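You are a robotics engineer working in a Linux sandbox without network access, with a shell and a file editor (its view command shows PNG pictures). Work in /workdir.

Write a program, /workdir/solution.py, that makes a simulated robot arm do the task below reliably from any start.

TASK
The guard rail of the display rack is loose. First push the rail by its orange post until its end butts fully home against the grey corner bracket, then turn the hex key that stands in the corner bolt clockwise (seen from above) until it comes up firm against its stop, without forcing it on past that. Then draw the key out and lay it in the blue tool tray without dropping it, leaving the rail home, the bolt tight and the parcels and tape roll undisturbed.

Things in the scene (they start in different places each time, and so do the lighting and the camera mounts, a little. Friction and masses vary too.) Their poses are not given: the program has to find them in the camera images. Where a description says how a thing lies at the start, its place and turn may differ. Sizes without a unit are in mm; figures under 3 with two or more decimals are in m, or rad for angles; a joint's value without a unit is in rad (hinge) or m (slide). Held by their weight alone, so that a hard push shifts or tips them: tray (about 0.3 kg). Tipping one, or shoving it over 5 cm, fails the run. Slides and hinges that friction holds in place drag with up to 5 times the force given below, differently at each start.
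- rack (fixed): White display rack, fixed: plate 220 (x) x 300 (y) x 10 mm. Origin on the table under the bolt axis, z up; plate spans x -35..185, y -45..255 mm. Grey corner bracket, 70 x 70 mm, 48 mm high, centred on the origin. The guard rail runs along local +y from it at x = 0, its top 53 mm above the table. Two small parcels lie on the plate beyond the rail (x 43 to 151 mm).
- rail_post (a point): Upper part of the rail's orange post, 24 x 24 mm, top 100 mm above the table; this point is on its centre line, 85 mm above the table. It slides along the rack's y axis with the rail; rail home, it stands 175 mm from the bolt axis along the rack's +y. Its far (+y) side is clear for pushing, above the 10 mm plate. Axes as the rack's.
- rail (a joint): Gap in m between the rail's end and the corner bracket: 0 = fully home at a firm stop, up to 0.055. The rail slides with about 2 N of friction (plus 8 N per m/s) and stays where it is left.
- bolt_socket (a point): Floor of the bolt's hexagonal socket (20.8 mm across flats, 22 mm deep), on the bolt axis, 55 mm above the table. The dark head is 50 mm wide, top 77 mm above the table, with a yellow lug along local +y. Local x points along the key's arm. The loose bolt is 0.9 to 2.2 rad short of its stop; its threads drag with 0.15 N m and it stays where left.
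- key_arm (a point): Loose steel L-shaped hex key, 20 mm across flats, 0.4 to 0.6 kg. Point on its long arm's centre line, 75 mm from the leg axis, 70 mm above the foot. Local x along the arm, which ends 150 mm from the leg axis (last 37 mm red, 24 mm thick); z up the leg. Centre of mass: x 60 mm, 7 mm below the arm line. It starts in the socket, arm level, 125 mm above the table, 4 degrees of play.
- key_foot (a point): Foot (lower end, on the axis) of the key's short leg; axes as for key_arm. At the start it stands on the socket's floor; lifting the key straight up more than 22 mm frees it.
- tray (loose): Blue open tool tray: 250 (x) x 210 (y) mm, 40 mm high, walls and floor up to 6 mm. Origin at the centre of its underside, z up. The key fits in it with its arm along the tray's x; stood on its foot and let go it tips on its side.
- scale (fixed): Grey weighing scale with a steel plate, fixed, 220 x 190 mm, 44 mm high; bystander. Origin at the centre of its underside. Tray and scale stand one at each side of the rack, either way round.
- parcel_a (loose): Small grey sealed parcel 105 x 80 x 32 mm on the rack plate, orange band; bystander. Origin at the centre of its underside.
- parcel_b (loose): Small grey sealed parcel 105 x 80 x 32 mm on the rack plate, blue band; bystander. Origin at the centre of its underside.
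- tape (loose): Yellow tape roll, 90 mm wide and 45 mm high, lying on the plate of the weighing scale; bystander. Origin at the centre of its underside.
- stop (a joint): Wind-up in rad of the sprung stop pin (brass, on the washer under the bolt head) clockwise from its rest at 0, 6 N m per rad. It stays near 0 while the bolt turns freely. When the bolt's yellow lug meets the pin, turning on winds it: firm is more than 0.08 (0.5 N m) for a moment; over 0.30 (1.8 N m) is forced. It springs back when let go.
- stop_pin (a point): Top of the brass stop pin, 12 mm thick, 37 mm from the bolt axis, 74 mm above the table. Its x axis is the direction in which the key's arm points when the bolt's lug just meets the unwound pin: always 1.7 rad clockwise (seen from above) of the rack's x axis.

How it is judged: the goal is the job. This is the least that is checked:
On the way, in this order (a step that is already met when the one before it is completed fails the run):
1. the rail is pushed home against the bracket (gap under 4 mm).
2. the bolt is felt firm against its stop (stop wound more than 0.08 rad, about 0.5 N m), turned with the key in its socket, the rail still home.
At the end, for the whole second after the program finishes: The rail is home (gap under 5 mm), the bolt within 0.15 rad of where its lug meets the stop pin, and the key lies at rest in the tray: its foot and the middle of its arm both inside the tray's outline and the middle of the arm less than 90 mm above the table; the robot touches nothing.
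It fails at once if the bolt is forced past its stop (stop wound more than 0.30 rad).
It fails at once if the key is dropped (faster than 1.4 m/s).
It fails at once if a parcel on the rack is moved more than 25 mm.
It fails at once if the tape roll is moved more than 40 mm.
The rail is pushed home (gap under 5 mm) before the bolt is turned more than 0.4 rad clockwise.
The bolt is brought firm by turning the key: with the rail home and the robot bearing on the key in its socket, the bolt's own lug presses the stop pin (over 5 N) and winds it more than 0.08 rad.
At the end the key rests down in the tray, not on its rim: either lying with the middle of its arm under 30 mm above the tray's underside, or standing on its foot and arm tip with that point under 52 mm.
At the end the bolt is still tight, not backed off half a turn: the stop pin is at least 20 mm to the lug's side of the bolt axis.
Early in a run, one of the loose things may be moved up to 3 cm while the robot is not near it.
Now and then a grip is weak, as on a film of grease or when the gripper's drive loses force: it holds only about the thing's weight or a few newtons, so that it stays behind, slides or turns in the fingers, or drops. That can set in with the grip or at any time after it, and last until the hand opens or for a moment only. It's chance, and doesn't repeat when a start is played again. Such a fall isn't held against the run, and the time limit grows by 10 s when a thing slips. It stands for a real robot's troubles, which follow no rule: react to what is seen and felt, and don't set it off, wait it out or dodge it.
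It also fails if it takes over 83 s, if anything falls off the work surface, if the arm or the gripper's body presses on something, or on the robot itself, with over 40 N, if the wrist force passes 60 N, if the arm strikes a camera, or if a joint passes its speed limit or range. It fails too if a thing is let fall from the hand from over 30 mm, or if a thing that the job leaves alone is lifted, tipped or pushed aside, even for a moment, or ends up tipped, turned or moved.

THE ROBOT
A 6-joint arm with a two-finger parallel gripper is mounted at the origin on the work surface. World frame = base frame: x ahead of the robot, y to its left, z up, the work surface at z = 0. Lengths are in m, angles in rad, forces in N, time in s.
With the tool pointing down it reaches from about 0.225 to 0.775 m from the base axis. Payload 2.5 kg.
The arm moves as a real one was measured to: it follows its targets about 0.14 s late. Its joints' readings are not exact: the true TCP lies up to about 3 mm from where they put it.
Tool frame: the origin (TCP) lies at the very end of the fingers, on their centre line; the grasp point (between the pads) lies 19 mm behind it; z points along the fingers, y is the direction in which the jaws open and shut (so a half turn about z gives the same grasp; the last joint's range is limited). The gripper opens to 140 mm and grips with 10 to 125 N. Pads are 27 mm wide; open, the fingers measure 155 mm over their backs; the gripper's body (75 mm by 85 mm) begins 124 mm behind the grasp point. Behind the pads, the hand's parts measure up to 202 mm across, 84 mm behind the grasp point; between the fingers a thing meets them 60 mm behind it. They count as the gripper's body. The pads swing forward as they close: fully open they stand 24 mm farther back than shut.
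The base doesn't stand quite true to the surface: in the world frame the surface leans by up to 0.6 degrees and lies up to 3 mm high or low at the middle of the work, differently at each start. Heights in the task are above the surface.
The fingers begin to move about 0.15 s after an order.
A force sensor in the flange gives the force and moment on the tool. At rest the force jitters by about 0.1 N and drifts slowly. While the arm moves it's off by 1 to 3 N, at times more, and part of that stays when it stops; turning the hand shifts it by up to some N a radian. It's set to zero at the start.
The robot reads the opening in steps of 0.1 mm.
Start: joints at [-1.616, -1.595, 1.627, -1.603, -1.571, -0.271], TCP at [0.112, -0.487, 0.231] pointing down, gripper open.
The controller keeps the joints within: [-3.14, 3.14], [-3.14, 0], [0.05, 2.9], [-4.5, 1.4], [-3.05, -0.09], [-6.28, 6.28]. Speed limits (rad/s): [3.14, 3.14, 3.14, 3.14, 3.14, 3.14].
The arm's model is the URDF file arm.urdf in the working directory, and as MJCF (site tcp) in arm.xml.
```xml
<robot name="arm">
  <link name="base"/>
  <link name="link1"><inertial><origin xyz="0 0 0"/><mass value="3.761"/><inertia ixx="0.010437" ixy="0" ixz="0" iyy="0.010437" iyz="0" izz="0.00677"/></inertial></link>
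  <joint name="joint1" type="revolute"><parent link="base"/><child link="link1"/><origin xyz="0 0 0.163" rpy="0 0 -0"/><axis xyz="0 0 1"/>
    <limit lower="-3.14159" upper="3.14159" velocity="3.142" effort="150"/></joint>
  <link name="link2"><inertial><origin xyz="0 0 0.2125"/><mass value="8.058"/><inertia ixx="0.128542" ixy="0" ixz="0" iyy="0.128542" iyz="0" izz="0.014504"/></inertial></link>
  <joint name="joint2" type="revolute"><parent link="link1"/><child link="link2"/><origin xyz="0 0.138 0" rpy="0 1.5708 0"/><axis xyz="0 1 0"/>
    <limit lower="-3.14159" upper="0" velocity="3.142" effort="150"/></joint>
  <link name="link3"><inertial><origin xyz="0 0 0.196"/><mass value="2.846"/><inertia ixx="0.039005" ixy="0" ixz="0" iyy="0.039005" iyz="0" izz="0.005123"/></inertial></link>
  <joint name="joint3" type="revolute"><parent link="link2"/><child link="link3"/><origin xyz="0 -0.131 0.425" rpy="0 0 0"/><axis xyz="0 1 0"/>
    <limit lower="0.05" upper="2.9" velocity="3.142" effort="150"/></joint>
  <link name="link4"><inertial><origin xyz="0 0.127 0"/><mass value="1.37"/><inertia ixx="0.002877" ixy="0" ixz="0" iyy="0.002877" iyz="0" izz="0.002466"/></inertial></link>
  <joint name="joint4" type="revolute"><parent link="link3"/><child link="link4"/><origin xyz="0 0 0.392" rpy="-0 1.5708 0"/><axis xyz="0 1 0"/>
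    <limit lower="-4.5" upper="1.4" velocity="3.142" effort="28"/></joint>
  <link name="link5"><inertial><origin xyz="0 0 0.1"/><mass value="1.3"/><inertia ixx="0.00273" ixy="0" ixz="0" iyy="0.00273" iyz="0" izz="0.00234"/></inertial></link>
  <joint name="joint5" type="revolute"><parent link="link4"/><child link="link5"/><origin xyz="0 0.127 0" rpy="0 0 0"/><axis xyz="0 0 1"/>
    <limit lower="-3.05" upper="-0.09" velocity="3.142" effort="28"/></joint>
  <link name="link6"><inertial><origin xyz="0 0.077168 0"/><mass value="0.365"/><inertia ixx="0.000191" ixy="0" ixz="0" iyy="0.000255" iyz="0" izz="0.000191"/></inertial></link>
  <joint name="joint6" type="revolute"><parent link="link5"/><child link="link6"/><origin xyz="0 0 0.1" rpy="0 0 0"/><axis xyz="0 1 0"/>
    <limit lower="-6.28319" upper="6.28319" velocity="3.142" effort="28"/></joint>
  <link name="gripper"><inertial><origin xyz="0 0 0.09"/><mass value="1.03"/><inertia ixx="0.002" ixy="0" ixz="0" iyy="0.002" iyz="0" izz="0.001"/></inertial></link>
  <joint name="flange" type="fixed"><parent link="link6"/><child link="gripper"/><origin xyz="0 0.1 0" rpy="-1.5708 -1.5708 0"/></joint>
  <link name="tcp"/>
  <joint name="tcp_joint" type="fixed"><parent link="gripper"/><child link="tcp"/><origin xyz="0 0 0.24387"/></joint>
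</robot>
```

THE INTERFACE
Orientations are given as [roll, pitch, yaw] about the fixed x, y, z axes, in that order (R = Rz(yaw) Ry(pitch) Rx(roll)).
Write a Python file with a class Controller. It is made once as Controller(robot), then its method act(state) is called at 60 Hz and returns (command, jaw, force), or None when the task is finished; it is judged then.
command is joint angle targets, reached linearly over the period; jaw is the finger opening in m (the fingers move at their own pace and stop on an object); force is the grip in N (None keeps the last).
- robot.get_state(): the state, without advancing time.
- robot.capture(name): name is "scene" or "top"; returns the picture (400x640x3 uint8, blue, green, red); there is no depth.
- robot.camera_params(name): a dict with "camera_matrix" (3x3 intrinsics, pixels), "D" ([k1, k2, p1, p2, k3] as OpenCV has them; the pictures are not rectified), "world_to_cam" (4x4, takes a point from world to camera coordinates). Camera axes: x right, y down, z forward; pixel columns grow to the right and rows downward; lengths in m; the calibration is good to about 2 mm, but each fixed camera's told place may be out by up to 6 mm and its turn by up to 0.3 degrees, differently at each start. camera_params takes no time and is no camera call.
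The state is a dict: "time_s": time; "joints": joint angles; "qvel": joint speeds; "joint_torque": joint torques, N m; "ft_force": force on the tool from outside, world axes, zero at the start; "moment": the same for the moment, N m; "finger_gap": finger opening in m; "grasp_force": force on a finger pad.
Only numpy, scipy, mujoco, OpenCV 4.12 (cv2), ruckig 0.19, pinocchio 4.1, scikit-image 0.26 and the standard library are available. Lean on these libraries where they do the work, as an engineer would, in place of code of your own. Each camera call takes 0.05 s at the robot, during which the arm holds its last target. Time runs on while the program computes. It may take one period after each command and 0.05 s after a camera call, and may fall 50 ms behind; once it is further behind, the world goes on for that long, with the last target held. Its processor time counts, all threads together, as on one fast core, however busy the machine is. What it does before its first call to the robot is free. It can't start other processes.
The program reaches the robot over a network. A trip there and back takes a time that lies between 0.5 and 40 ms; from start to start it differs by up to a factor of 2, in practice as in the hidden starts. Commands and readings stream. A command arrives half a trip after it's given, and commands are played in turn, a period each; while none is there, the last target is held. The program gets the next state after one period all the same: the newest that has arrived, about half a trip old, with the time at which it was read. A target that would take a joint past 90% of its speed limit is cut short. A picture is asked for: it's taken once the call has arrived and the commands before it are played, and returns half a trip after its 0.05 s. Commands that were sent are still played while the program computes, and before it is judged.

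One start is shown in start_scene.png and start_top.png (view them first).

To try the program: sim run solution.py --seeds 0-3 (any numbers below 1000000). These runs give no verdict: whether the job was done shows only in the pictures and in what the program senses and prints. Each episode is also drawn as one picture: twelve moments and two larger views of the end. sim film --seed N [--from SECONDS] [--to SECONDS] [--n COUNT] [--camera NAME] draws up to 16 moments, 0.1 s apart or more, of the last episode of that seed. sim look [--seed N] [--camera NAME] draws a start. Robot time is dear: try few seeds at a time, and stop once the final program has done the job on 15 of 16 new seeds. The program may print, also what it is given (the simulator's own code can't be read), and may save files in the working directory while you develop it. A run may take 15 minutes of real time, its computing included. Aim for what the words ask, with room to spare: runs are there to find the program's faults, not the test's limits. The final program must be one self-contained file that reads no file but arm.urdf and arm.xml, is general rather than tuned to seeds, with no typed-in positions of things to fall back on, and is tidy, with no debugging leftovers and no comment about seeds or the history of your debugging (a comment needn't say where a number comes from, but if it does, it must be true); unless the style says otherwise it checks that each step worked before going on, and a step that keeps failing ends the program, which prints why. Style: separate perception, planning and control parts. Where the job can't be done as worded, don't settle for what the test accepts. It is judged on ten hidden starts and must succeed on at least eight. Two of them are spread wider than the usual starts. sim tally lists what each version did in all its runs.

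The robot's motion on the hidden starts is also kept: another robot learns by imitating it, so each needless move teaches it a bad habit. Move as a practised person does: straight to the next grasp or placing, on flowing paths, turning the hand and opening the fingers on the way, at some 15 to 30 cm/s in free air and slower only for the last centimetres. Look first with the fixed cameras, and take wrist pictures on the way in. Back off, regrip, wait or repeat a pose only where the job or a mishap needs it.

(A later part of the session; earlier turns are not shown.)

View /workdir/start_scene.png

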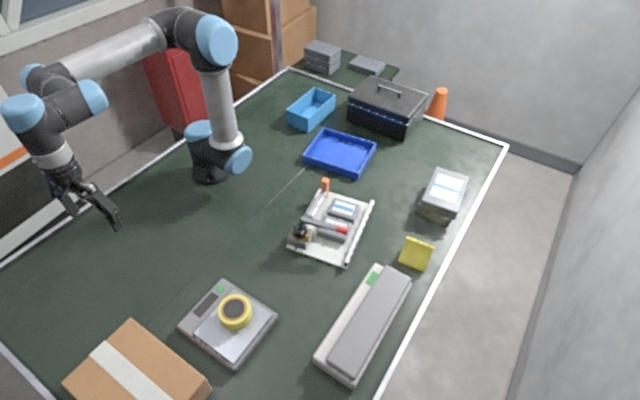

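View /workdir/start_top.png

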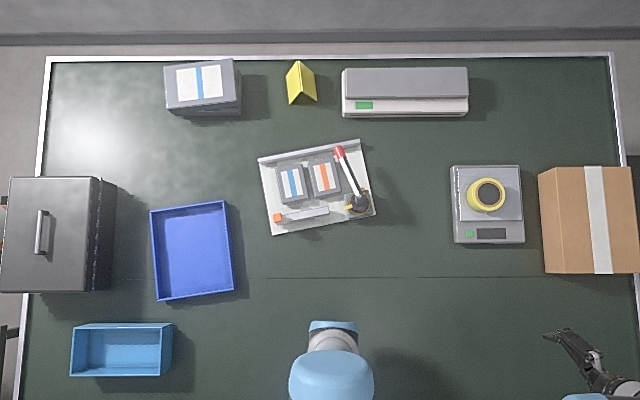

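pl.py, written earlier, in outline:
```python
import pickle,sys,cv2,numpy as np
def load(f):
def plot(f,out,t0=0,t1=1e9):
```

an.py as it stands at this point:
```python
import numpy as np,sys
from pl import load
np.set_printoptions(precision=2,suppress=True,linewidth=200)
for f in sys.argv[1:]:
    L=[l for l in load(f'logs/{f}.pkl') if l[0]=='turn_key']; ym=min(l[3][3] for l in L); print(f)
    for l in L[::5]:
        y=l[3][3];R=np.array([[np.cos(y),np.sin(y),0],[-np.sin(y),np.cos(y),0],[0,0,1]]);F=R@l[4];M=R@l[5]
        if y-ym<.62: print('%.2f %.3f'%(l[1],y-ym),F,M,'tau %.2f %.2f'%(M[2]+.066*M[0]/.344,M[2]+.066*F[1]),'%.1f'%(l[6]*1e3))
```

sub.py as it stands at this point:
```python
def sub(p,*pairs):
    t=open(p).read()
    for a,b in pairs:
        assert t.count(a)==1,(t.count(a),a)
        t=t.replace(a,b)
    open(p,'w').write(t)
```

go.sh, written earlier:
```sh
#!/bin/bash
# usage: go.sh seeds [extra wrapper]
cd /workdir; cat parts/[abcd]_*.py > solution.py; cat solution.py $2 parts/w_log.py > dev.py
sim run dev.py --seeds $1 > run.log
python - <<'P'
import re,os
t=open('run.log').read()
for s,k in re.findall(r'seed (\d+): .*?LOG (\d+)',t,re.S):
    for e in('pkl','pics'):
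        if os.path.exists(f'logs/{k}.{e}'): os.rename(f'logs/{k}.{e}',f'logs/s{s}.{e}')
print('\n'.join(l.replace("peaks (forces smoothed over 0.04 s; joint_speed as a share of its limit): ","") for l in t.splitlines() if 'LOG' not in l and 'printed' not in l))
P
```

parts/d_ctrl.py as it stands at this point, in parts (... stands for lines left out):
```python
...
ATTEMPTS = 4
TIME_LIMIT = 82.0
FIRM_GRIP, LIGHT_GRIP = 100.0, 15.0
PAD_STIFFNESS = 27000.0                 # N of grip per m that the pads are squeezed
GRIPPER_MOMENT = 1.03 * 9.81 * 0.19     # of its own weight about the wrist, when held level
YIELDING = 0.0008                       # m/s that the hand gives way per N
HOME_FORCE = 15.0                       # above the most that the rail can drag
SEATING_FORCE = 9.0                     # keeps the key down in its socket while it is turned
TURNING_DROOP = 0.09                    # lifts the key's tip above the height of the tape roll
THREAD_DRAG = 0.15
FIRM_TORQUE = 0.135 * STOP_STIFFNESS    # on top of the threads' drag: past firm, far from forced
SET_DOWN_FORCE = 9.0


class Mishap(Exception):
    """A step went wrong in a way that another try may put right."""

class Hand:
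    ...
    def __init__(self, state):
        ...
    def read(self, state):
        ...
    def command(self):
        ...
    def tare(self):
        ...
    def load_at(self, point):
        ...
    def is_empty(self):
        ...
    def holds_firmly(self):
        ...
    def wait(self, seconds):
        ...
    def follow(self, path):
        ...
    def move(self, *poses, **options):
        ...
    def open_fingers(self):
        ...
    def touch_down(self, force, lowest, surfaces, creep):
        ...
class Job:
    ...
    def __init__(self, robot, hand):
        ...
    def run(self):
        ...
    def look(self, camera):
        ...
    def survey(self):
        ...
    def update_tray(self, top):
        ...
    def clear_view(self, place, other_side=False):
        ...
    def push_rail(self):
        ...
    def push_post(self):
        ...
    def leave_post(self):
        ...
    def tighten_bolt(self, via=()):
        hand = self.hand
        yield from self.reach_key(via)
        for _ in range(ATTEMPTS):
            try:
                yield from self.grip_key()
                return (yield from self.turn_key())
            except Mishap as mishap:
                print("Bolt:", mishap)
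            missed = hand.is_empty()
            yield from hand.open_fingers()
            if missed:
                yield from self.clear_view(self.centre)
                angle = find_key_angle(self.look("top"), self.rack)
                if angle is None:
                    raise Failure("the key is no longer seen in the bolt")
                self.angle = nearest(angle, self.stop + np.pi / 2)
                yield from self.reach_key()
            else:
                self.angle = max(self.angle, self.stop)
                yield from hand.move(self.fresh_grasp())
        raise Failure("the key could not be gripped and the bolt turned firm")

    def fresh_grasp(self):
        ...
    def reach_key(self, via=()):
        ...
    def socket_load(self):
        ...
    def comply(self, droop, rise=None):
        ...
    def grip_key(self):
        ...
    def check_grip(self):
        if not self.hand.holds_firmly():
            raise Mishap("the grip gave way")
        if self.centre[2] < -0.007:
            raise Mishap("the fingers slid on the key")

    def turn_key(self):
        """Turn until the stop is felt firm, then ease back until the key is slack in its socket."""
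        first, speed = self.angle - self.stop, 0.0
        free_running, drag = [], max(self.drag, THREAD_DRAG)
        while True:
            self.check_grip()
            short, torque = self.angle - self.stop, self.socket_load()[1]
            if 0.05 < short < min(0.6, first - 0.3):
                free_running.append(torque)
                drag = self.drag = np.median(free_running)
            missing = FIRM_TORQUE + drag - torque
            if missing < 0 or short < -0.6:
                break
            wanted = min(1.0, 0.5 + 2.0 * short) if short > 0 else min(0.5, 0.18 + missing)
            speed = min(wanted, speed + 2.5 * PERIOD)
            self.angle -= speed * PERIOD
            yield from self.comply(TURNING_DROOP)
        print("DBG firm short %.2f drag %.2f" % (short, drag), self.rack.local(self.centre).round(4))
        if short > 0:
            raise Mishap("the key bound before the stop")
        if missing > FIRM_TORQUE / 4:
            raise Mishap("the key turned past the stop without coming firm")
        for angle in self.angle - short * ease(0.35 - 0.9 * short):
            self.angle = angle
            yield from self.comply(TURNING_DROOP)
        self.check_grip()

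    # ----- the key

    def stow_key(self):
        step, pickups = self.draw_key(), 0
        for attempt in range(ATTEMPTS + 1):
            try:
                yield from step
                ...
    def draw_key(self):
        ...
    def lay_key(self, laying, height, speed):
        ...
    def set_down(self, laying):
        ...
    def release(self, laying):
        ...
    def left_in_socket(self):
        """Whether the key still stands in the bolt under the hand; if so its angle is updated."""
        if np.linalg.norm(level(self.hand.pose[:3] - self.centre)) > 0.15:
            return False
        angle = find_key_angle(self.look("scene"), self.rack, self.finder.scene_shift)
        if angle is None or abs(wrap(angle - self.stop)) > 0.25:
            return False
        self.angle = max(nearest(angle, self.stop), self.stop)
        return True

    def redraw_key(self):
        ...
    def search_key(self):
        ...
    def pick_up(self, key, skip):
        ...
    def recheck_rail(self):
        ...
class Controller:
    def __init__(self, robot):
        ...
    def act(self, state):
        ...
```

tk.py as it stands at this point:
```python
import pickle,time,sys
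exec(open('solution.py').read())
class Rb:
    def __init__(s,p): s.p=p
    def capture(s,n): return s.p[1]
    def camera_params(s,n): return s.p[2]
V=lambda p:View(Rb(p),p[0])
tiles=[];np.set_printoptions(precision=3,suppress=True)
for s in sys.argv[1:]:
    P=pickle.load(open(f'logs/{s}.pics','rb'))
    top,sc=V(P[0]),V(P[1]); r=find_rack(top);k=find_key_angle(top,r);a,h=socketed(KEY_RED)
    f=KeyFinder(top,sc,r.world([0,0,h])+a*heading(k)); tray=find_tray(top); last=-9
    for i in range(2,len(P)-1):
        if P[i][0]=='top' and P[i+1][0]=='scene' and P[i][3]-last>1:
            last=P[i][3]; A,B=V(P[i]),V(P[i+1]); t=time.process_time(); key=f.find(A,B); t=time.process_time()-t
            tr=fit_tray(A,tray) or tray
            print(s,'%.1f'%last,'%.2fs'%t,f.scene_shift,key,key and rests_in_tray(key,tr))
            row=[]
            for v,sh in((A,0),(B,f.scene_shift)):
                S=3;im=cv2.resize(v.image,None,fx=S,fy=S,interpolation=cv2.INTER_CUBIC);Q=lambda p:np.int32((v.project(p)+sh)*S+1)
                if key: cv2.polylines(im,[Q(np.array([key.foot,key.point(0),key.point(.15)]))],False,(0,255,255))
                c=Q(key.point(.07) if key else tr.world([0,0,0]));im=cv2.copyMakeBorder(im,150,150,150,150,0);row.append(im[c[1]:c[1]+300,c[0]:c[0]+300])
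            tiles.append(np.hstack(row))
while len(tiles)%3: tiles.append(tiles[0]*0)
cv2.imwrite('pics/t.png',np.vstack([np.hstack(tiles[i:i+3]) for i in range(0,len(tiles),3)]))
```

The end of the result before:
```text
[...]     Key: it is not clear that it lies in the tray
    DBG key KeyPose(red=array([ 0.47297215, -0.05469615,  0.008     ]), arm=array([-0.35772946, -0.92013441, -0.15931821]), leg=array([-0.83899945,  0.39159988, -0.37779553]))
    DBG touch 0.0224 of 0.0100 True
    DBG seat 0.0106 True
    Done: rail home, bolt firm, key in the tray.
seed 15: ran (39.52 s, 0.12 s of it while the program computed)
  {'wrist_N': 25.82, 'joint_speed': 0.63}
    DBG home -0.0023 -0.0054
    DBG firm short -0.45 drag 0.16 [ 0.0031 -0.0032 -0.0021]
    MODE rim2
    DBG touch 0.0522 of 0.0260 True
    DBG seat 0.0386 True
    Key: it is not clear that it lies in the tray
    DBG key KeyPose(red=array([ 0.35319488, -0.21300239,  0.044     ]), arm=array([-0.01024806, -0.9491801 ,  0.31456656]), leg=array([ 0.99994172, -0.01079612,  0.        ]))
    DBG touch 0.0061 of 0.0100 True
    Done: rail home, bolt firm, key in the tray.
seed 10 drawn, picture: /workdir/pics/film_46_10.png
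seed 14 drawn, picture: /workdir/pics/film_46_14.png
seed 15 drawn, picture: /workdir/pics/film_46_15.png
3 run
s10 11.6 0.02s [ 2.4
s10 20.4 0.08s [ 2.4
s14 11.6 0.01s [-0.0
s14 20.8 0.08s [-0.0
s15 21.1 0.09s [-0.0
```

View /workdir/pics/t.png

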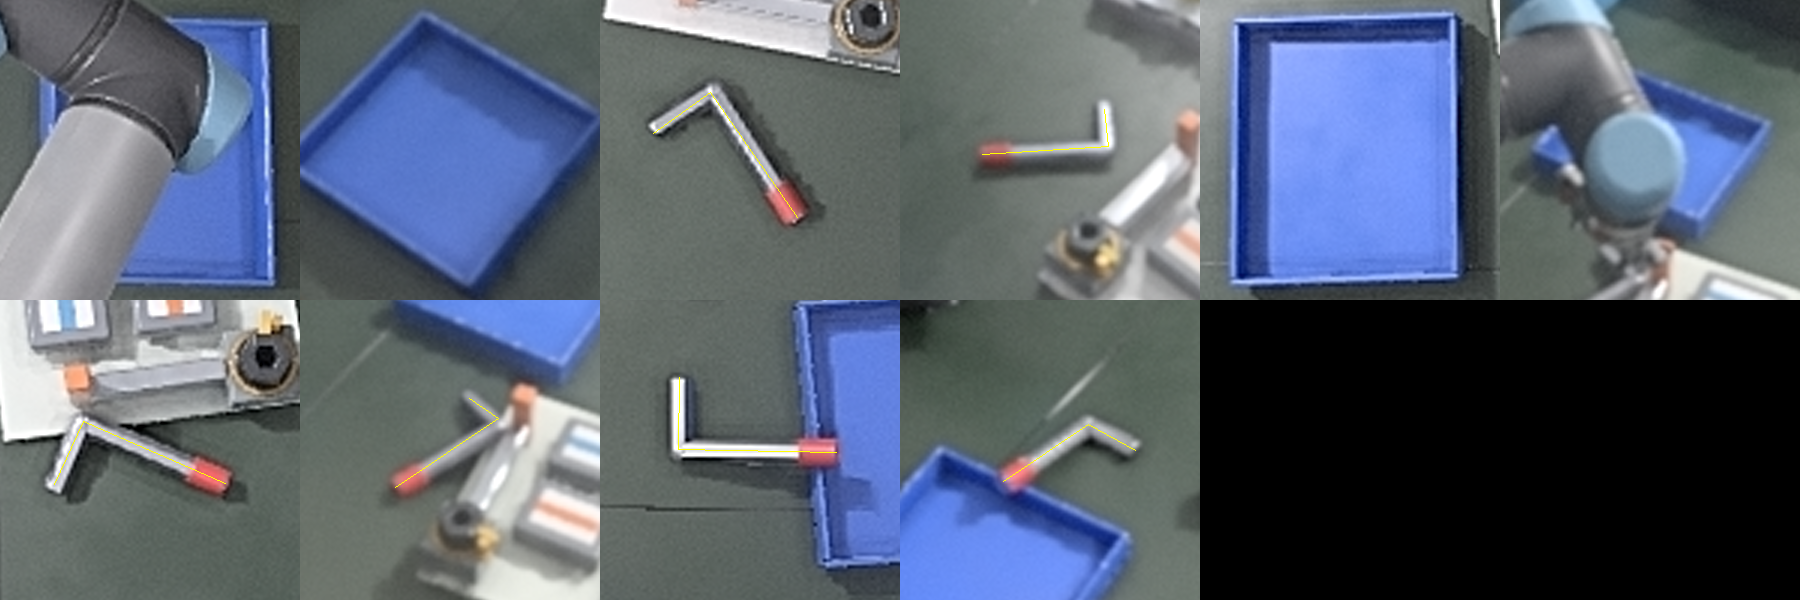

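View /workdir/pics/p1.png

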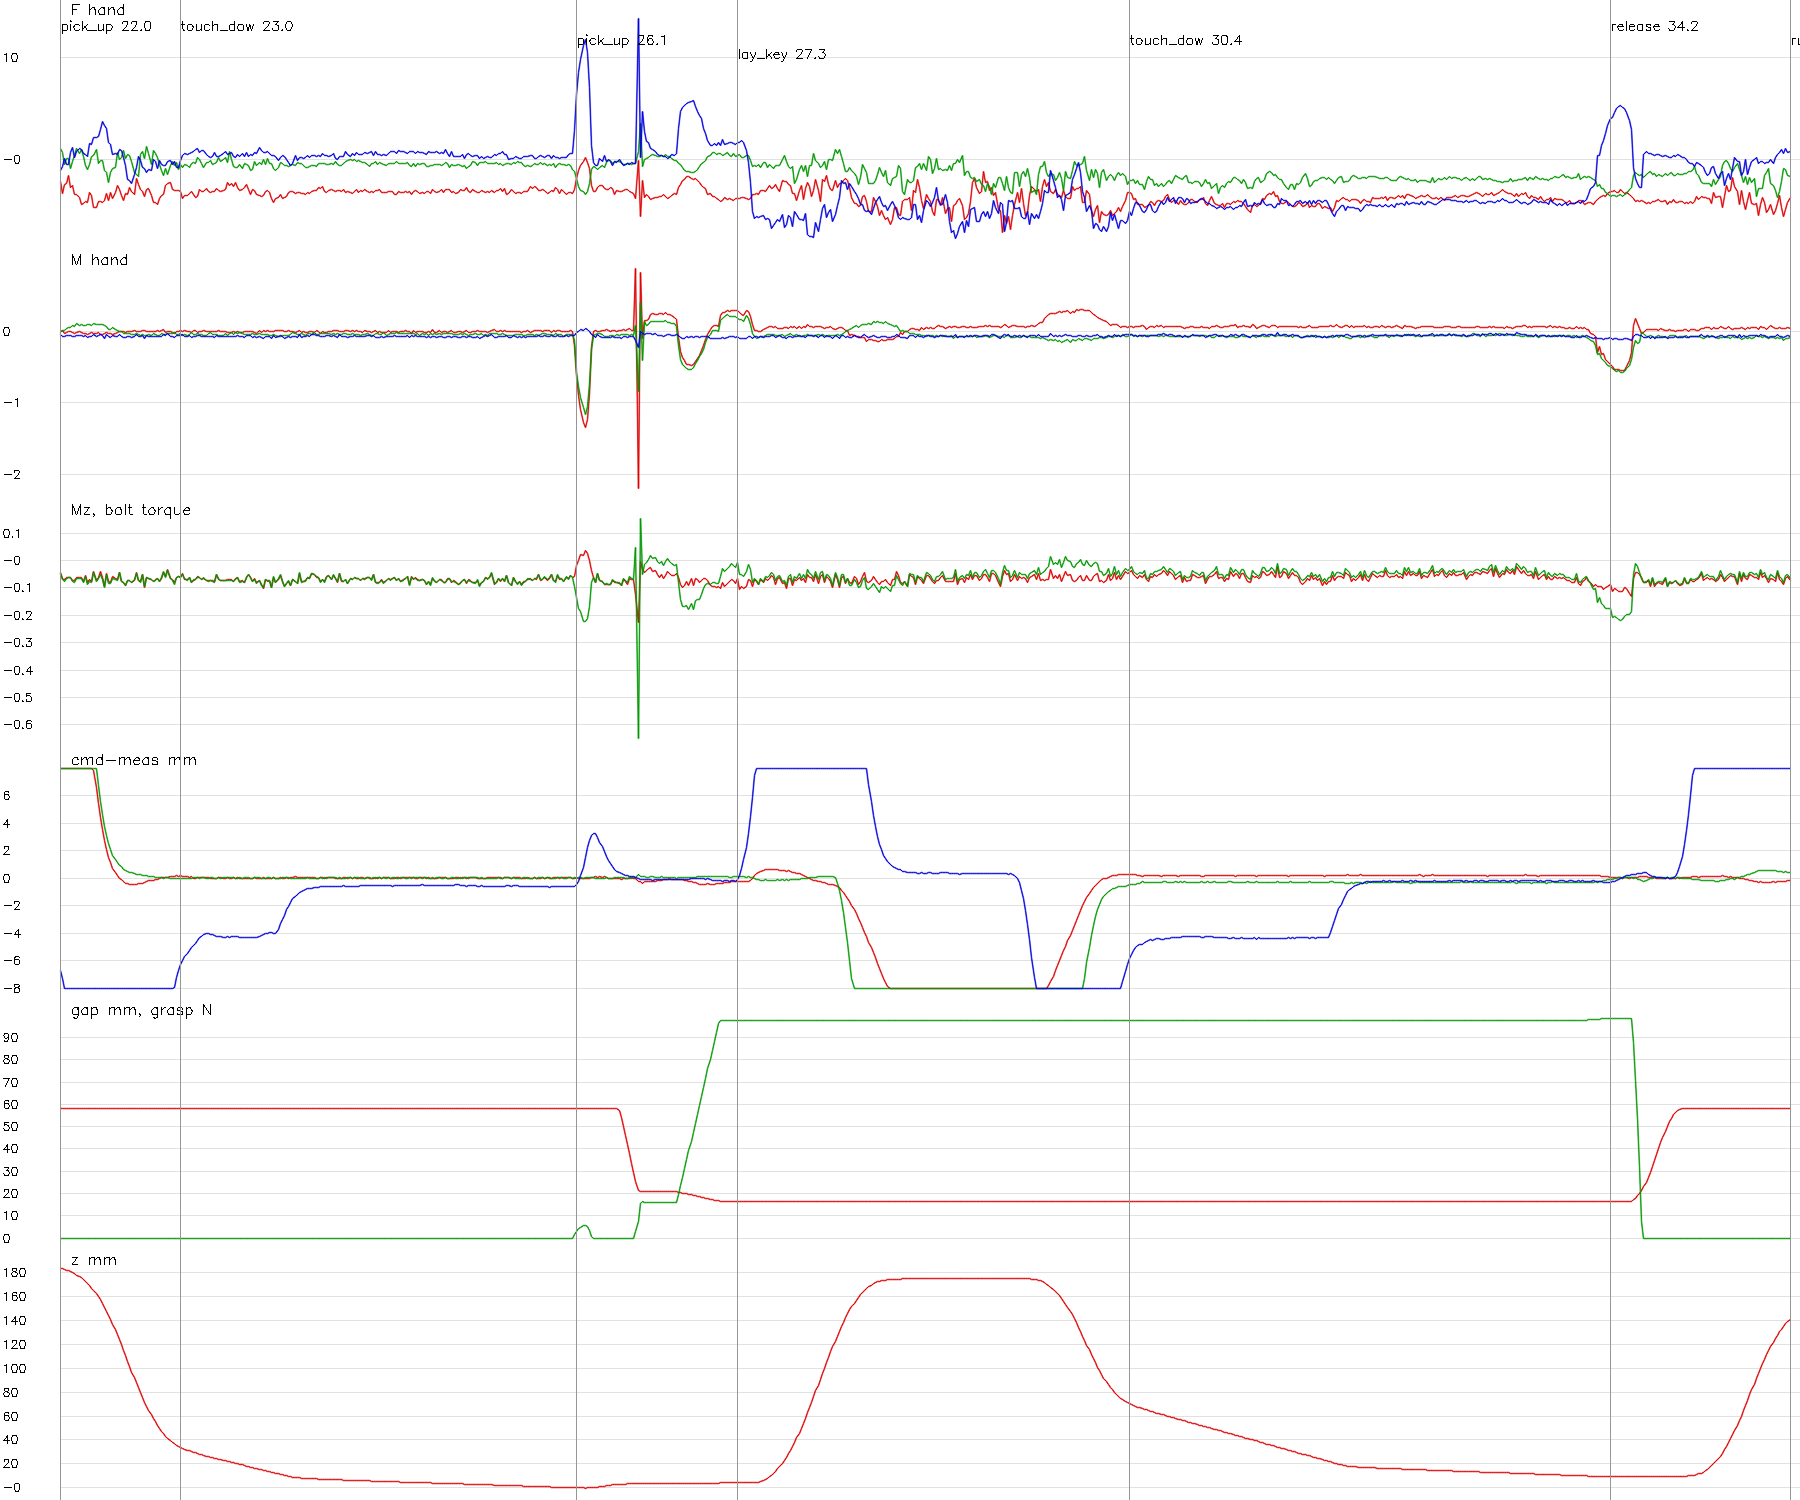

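```bash
cd /workdir; cat > an.py <<'E'
import numpy as np,sys
from pl import load
for f in sys.argv[1:]:
    L=load(f'logs/{f}.pkl'); T=[l for l in L if l[0]=='turn_key']; y0=[l for l in L if l[0]=='draw_key'][0][3][3] if any(l[0]=='draw_key' for l in L) else None
    if y0 is None: continue
    def tau(l): y=l[3][3]; return l[5][2]+(.066+.34*np.sin(l[3][5]))*(l[5][0]*np.cos(y)+l[5][1]*np.sin(y))/.38
    b=np.median([tau(l) for l in L if l[0]=='lay_key'][5:20])
    print(f,'drag %.2f'%(np.median([tau(l) for l in T if .08<l[3][3]-y0<.35])-b),'peak %.2f'%(np.sort([tau(l) for l in T])[-4]-b))
E
python an.py s{2,3,6,7,8,9,10,11,12,14,15}
cat > parts/x_mode.py <<'E'

_tk=Job.turn_key
def _t(s):
    h=s.hand
    yield from _tk(s)
    for name,tang,droop in (('plain',0,.09),('lever1',1,.09),('lever1.6',1.6,.09),('lever1+droop',1,.22)):
        def step(tq):
            s.centre=s.centre-YIELDING*tang*np.clip(tq,0,1.5)/.066*heading(s.angle+np.pi/2)*PERIOD
            yield from s.comply(droop)
        for _ in range(40): yield from step(0)
        out=[];i=0;t0=s.socket_load()[1]
        while s.angle>s.stop-.62:
            tq=s.socket_load()[1]
            if i%12==0: out.append('%.2f:%.2f'%(s.angle-s.stop,tq))
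            if tq>1.5: break
            s.angle-=.35/60; i+=1; yield from step(tq)
        print(name,' '.join(out),'Ft %.1f'%(s.socket_load()[0]@heading(s.angle+np.pi/2)))
        while s.angle<s.stop: s.angle+=.6/60; yield from step(s.socket_load()[1])
    raise Failure('exp')
Job.turn_key=_t
E
./go.sh 16 parts/x_mode.py
```

```text
s6 drag 0.19 peak 1.04
s7 drag 0.19 peak 1.04
s8 drag 0.14 peak 0.95
s9 drag 0.22 peak 1.05
s10 drag 0.18 peak 1.05
s11 drag 0.24 peak 1.09
s12 drag 0.24 peak 1.04
s14 drag 0.20 peak 1.04
s15 drag 0.17 peak 1.01
seed 16: ran (25.72 s)
  {'wrist_N': 24.59, 'joint_speed': 0.28}
    DBG home 0.0067 0.0046
    DBG firm short -0.40 drag 0.20 [ 0.0047  0.0081 -0.0022]
    plain 0.00:0.01 -0.07:0.14 -0.14:0.24 -0.21:0.47 -0.28:0.68 -0.35:0.85 -0.42:1.04 -0.49:1.18 -0.56:1.31 Ft 1.7
    lever1 0.01:-0.08 -0.06:0.23 -0.13:0.23 -0.20:0.22 -0.27:0.22 -0.34:0.25 -0.41:0.25 -0.48:0.50 -0.55:0.85 Ft 12.3
    lever1.6 0.01:-0.03 -0.06:0.27 -0.13:0.23 -0.20:0.25 -0.27:0.25 -0.34:0.27 -0.41:0.27 -0.48:0.43 -0.55:0.75 Ft 16.4
    lever1+droop 0.01:0.31 -0.06:0.34 -0.13:0.36 -0.20:0.59 -0.27:0.87 -0.34:1.08 -0.41:1.28 -0.48:1.46 Ft 21.1
    Stopped: exp
seed 16 drawn, picture: /workdir/pics/film_47_16.png
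1 run
```

```bash
cd /workdir; python - <<'E'
from sub import sub
t=open('parts/d_ctrl.py').read()
a=t.index('        for angle in self.angle - short * ease');b=t.index('    # ----- the key')
t=t[:a]+'''        yield from self.ease_off(drag - THREAD_DRAG / 2)

    def ease_off(self, slack):
        """Turn back only until the torque is gone: further, a wedged key would take the bolt with it."""
        speed = 0.0
        while self.angle < self.stop and (left := self.socket_load()[1] - slack) > 0:
            speed = min(0.55, 0.25 + left, speed + 3.0 * PERIOD)
            self.angle += speed * PERIOD
            yield from self.comply(TURNING_DROOP)
        print("DBG eased %.2f" % (self.angle - self.stop))
        self.check_grip()

'''+t[b:]
open('parts/d_ctrl.py','w').write(t)
sub('parts/d_ctrl.py',("self.centre[2] < -0.007","self.centre[2] < -0.0045"),("0.135 * STOP_STIFFNESS ","0.13 * STOP_STIFFNESS  "),
("abs(wrap(angle - self.stop)) > 0.25","abs(wrap(angle - self.stop)) > 0.45"),
("self.angle = max(nearest(angle, self.stop), self.stop)","self.angle = nearest(angle, self.stop)"),
("                self.angle = max(self.angle, self.stop)\n","                self.angle = max(self.angle, self.stop - 0.1)\n"),
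('"""Turn until the stop is felt firm, then ease back until the key is slack in its socket."""','"""Turn until the stop is felt firm, then ease off."""'))
E
cat > parts/x_end.py <<'E'

_run=Job.run
def _r(s):
    yield from _run(s)
    View(s.robot,'scene'); View(s.robot,'top')
Job.run=_r
E
cat > ev.py <<'E'
exec(open('tk.py').read().split('tiles=[]')[0])
tiles=[]
for s in sys.argv[1:]:
    P=pickle.load(open(f'logs/s{s}.pics','rb')); r=find_rack(V(P[0])); v=V(P[-1]); w=V(P[-2]); tr=find_tray(V(P[0])); g=find_rail_gap(v,r)
    # rack rectified at the lug's height
    n=300; u=np.linspace(.06,-.06,n); X,Y=np.meshgrid(u,u,indexing='ij')
    def rect(v,X,Y,z): return cv2.remap(v.image,v.project(r.world(np.stack([X,Y,X*0+z],-1))).astype(np.float32),None,cv2.INTER_CUBIC)
    a=rect(v,X,Y,.072)
    for d in(-.15,0,.15):
        t=-1.7+np.pi/2+d; cv2.line(a,(int(150-125*np.sin(t)),int(150-125*np.cos(t))),(int(150-148*np.sin(t)),int(150-148*np.cos(t))),(0,0,255))
    cv2.putText(a,'%s gap %s'%(s,g and round(g*1e3,1)),(5,290),0,.6,(0,255,255),2)
    c=np.int32(w.project(tr.world([0,0,0]))); b=cv2.resize(w.image[max(c[1]-60,0):c[1]+60,c[0]-60:c[0]+60],(300,300),interpolation=cv2.INTER_CUBIC)
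    tiles.append(np.hstack([a,b]))
while len(tiles)%3: tiles.append(tiles[0]*0)
cv2.imwrite('pics/t.png',np.vstack([np.hstack(tiles[i:i+3]) for i in range(0,len(tiles),3)]))
E
./go.sh 16-21 parts/x_end.py; python ev.py 16 17 18 19 20 21; python pl.py logs/s19.pkl pics/p1.png
```

View /workdir/pics/t.png

View /workdir/pics/p1.png

```text
seed 16: ran (19.44 s, 0.05 s of it while the program computed)
  {'wrist_N': 23.62, 'joint_speed': 0.5}
    DBG home 0.0067 0.0046
    DBG firm short -0.40 drag 0.19 [ 0.0047  0.0081 -0.0022]
    DBG eased -0.04
    DBG touch 0.0323 of 0.0320 True
    Done: rail home, bolt firm, key in the tray.
seed 17: ran (29.67 s, 0.05 s of it while the program computed)
  {'wrist_N': 31.98, 'joint_speed': 0.39}
    DBG home -0.0038 -0.0075
    DBG firm short -0.48 drag 0.27 [ 0.0121 -0.0026 -0.0026]
    DBG eased -0.27
    Key: it is stuck in the socket
    DBG firm short -0.60 drag 0.19 [ 0.0112 -0.005  -0.0023]
    Bolt: the key turned past the stop without coming firm
    Bolt: the fingers did not get a firm hold of the key
    Bolt: the fingers did not get a firm hold of the key
    Bolt: the fingers did not get a firm hold of the key
    Stopped: the key could not be gripped and the bolt turned firm
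seed 18: ran (20.88 s, 0.06 s of it while the program computed)
  {'wrist_N': 22.9, 'joint_speed': 0.49}
    DBG home -0.0006 -0.0044
    Bolt: the fingers did not get a firm hold of the key
    DBG firm short -0.42 drag 0.16 [-0.0011 -0.0056 -0.0018]
    DBG eased -0.10
    DBG touch 0.0303 of 0.0320 True
    Done: rail home, bolt firm, key in the tray.
seed 19: ran (21.17 s)
  {'wrist_N': 22.41, 'joint_speed': 0.43}
    DBG home -0.0058 -0.0087
    Bolt: the grip gave way
    DBG firm short -0.49 drag 0.20 [-0.0053 -0.0118 -0.0014]
    DBG eased -0.17
    DBG touch 0.0352 of 0.0320 True
    Done: rail home, bolt firm, key in the tray.
seed 20: ran (21.69 s, 0.06 s of it while the program computed)
  {'wrist_N': 23.43, 'joint_speed': 0.39}
    DBG home 0.0049 0.0043
    DBG firm short -0.49 drag 0.32 [ 0.0011  0.0033 -0.0015]
    DBG eased -0.14
    DBG touch 0.0437 of 0.0320 True
    DBG seat 0.0424 True
    Key: it is not clear that it lies in the tray
    DBG key KeyPose(red=array([ 0.38503594, -0.38158332,  0.022     ]), arm=array([-0.92195093, -0.37897246, -0.07991469]), leg=array([ 0.38730307, -0.90120983, -0.19446637]))
    Done: rail home, bolt firm, key in the tray.
seed 21: ran (21.32 s, 0.06 s of it while the program computed)
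  {'wrist_N': 23.86, 'joint_speed': 0.3}
    DBG home -0.0063 -0.0080
    DBG firm short -0.48 drag 0.17 [-0.0055 -0.0124 -0.0013]
    DBG eased -0.13
    DBG touch 0.0309 of 0.0320 True
    Done: rail home, bolt firm, key in the tray.
seed 16 drawn, picture: /workdir/pics/film_53_16.png
seed 17 drawn, picture: /workdir/pics/film_53_17.png
seed 18 drawn, picture: /workdir/pics/film_53_18.png
seed 19 drawn, picture: /workdir/pics/film_53_19.png
seed 20 drawn, picture: /workdir/pics/film_53_20.png
seed 21 drawn, picture: /workdir/pics/film_53_21.png
6 run
```

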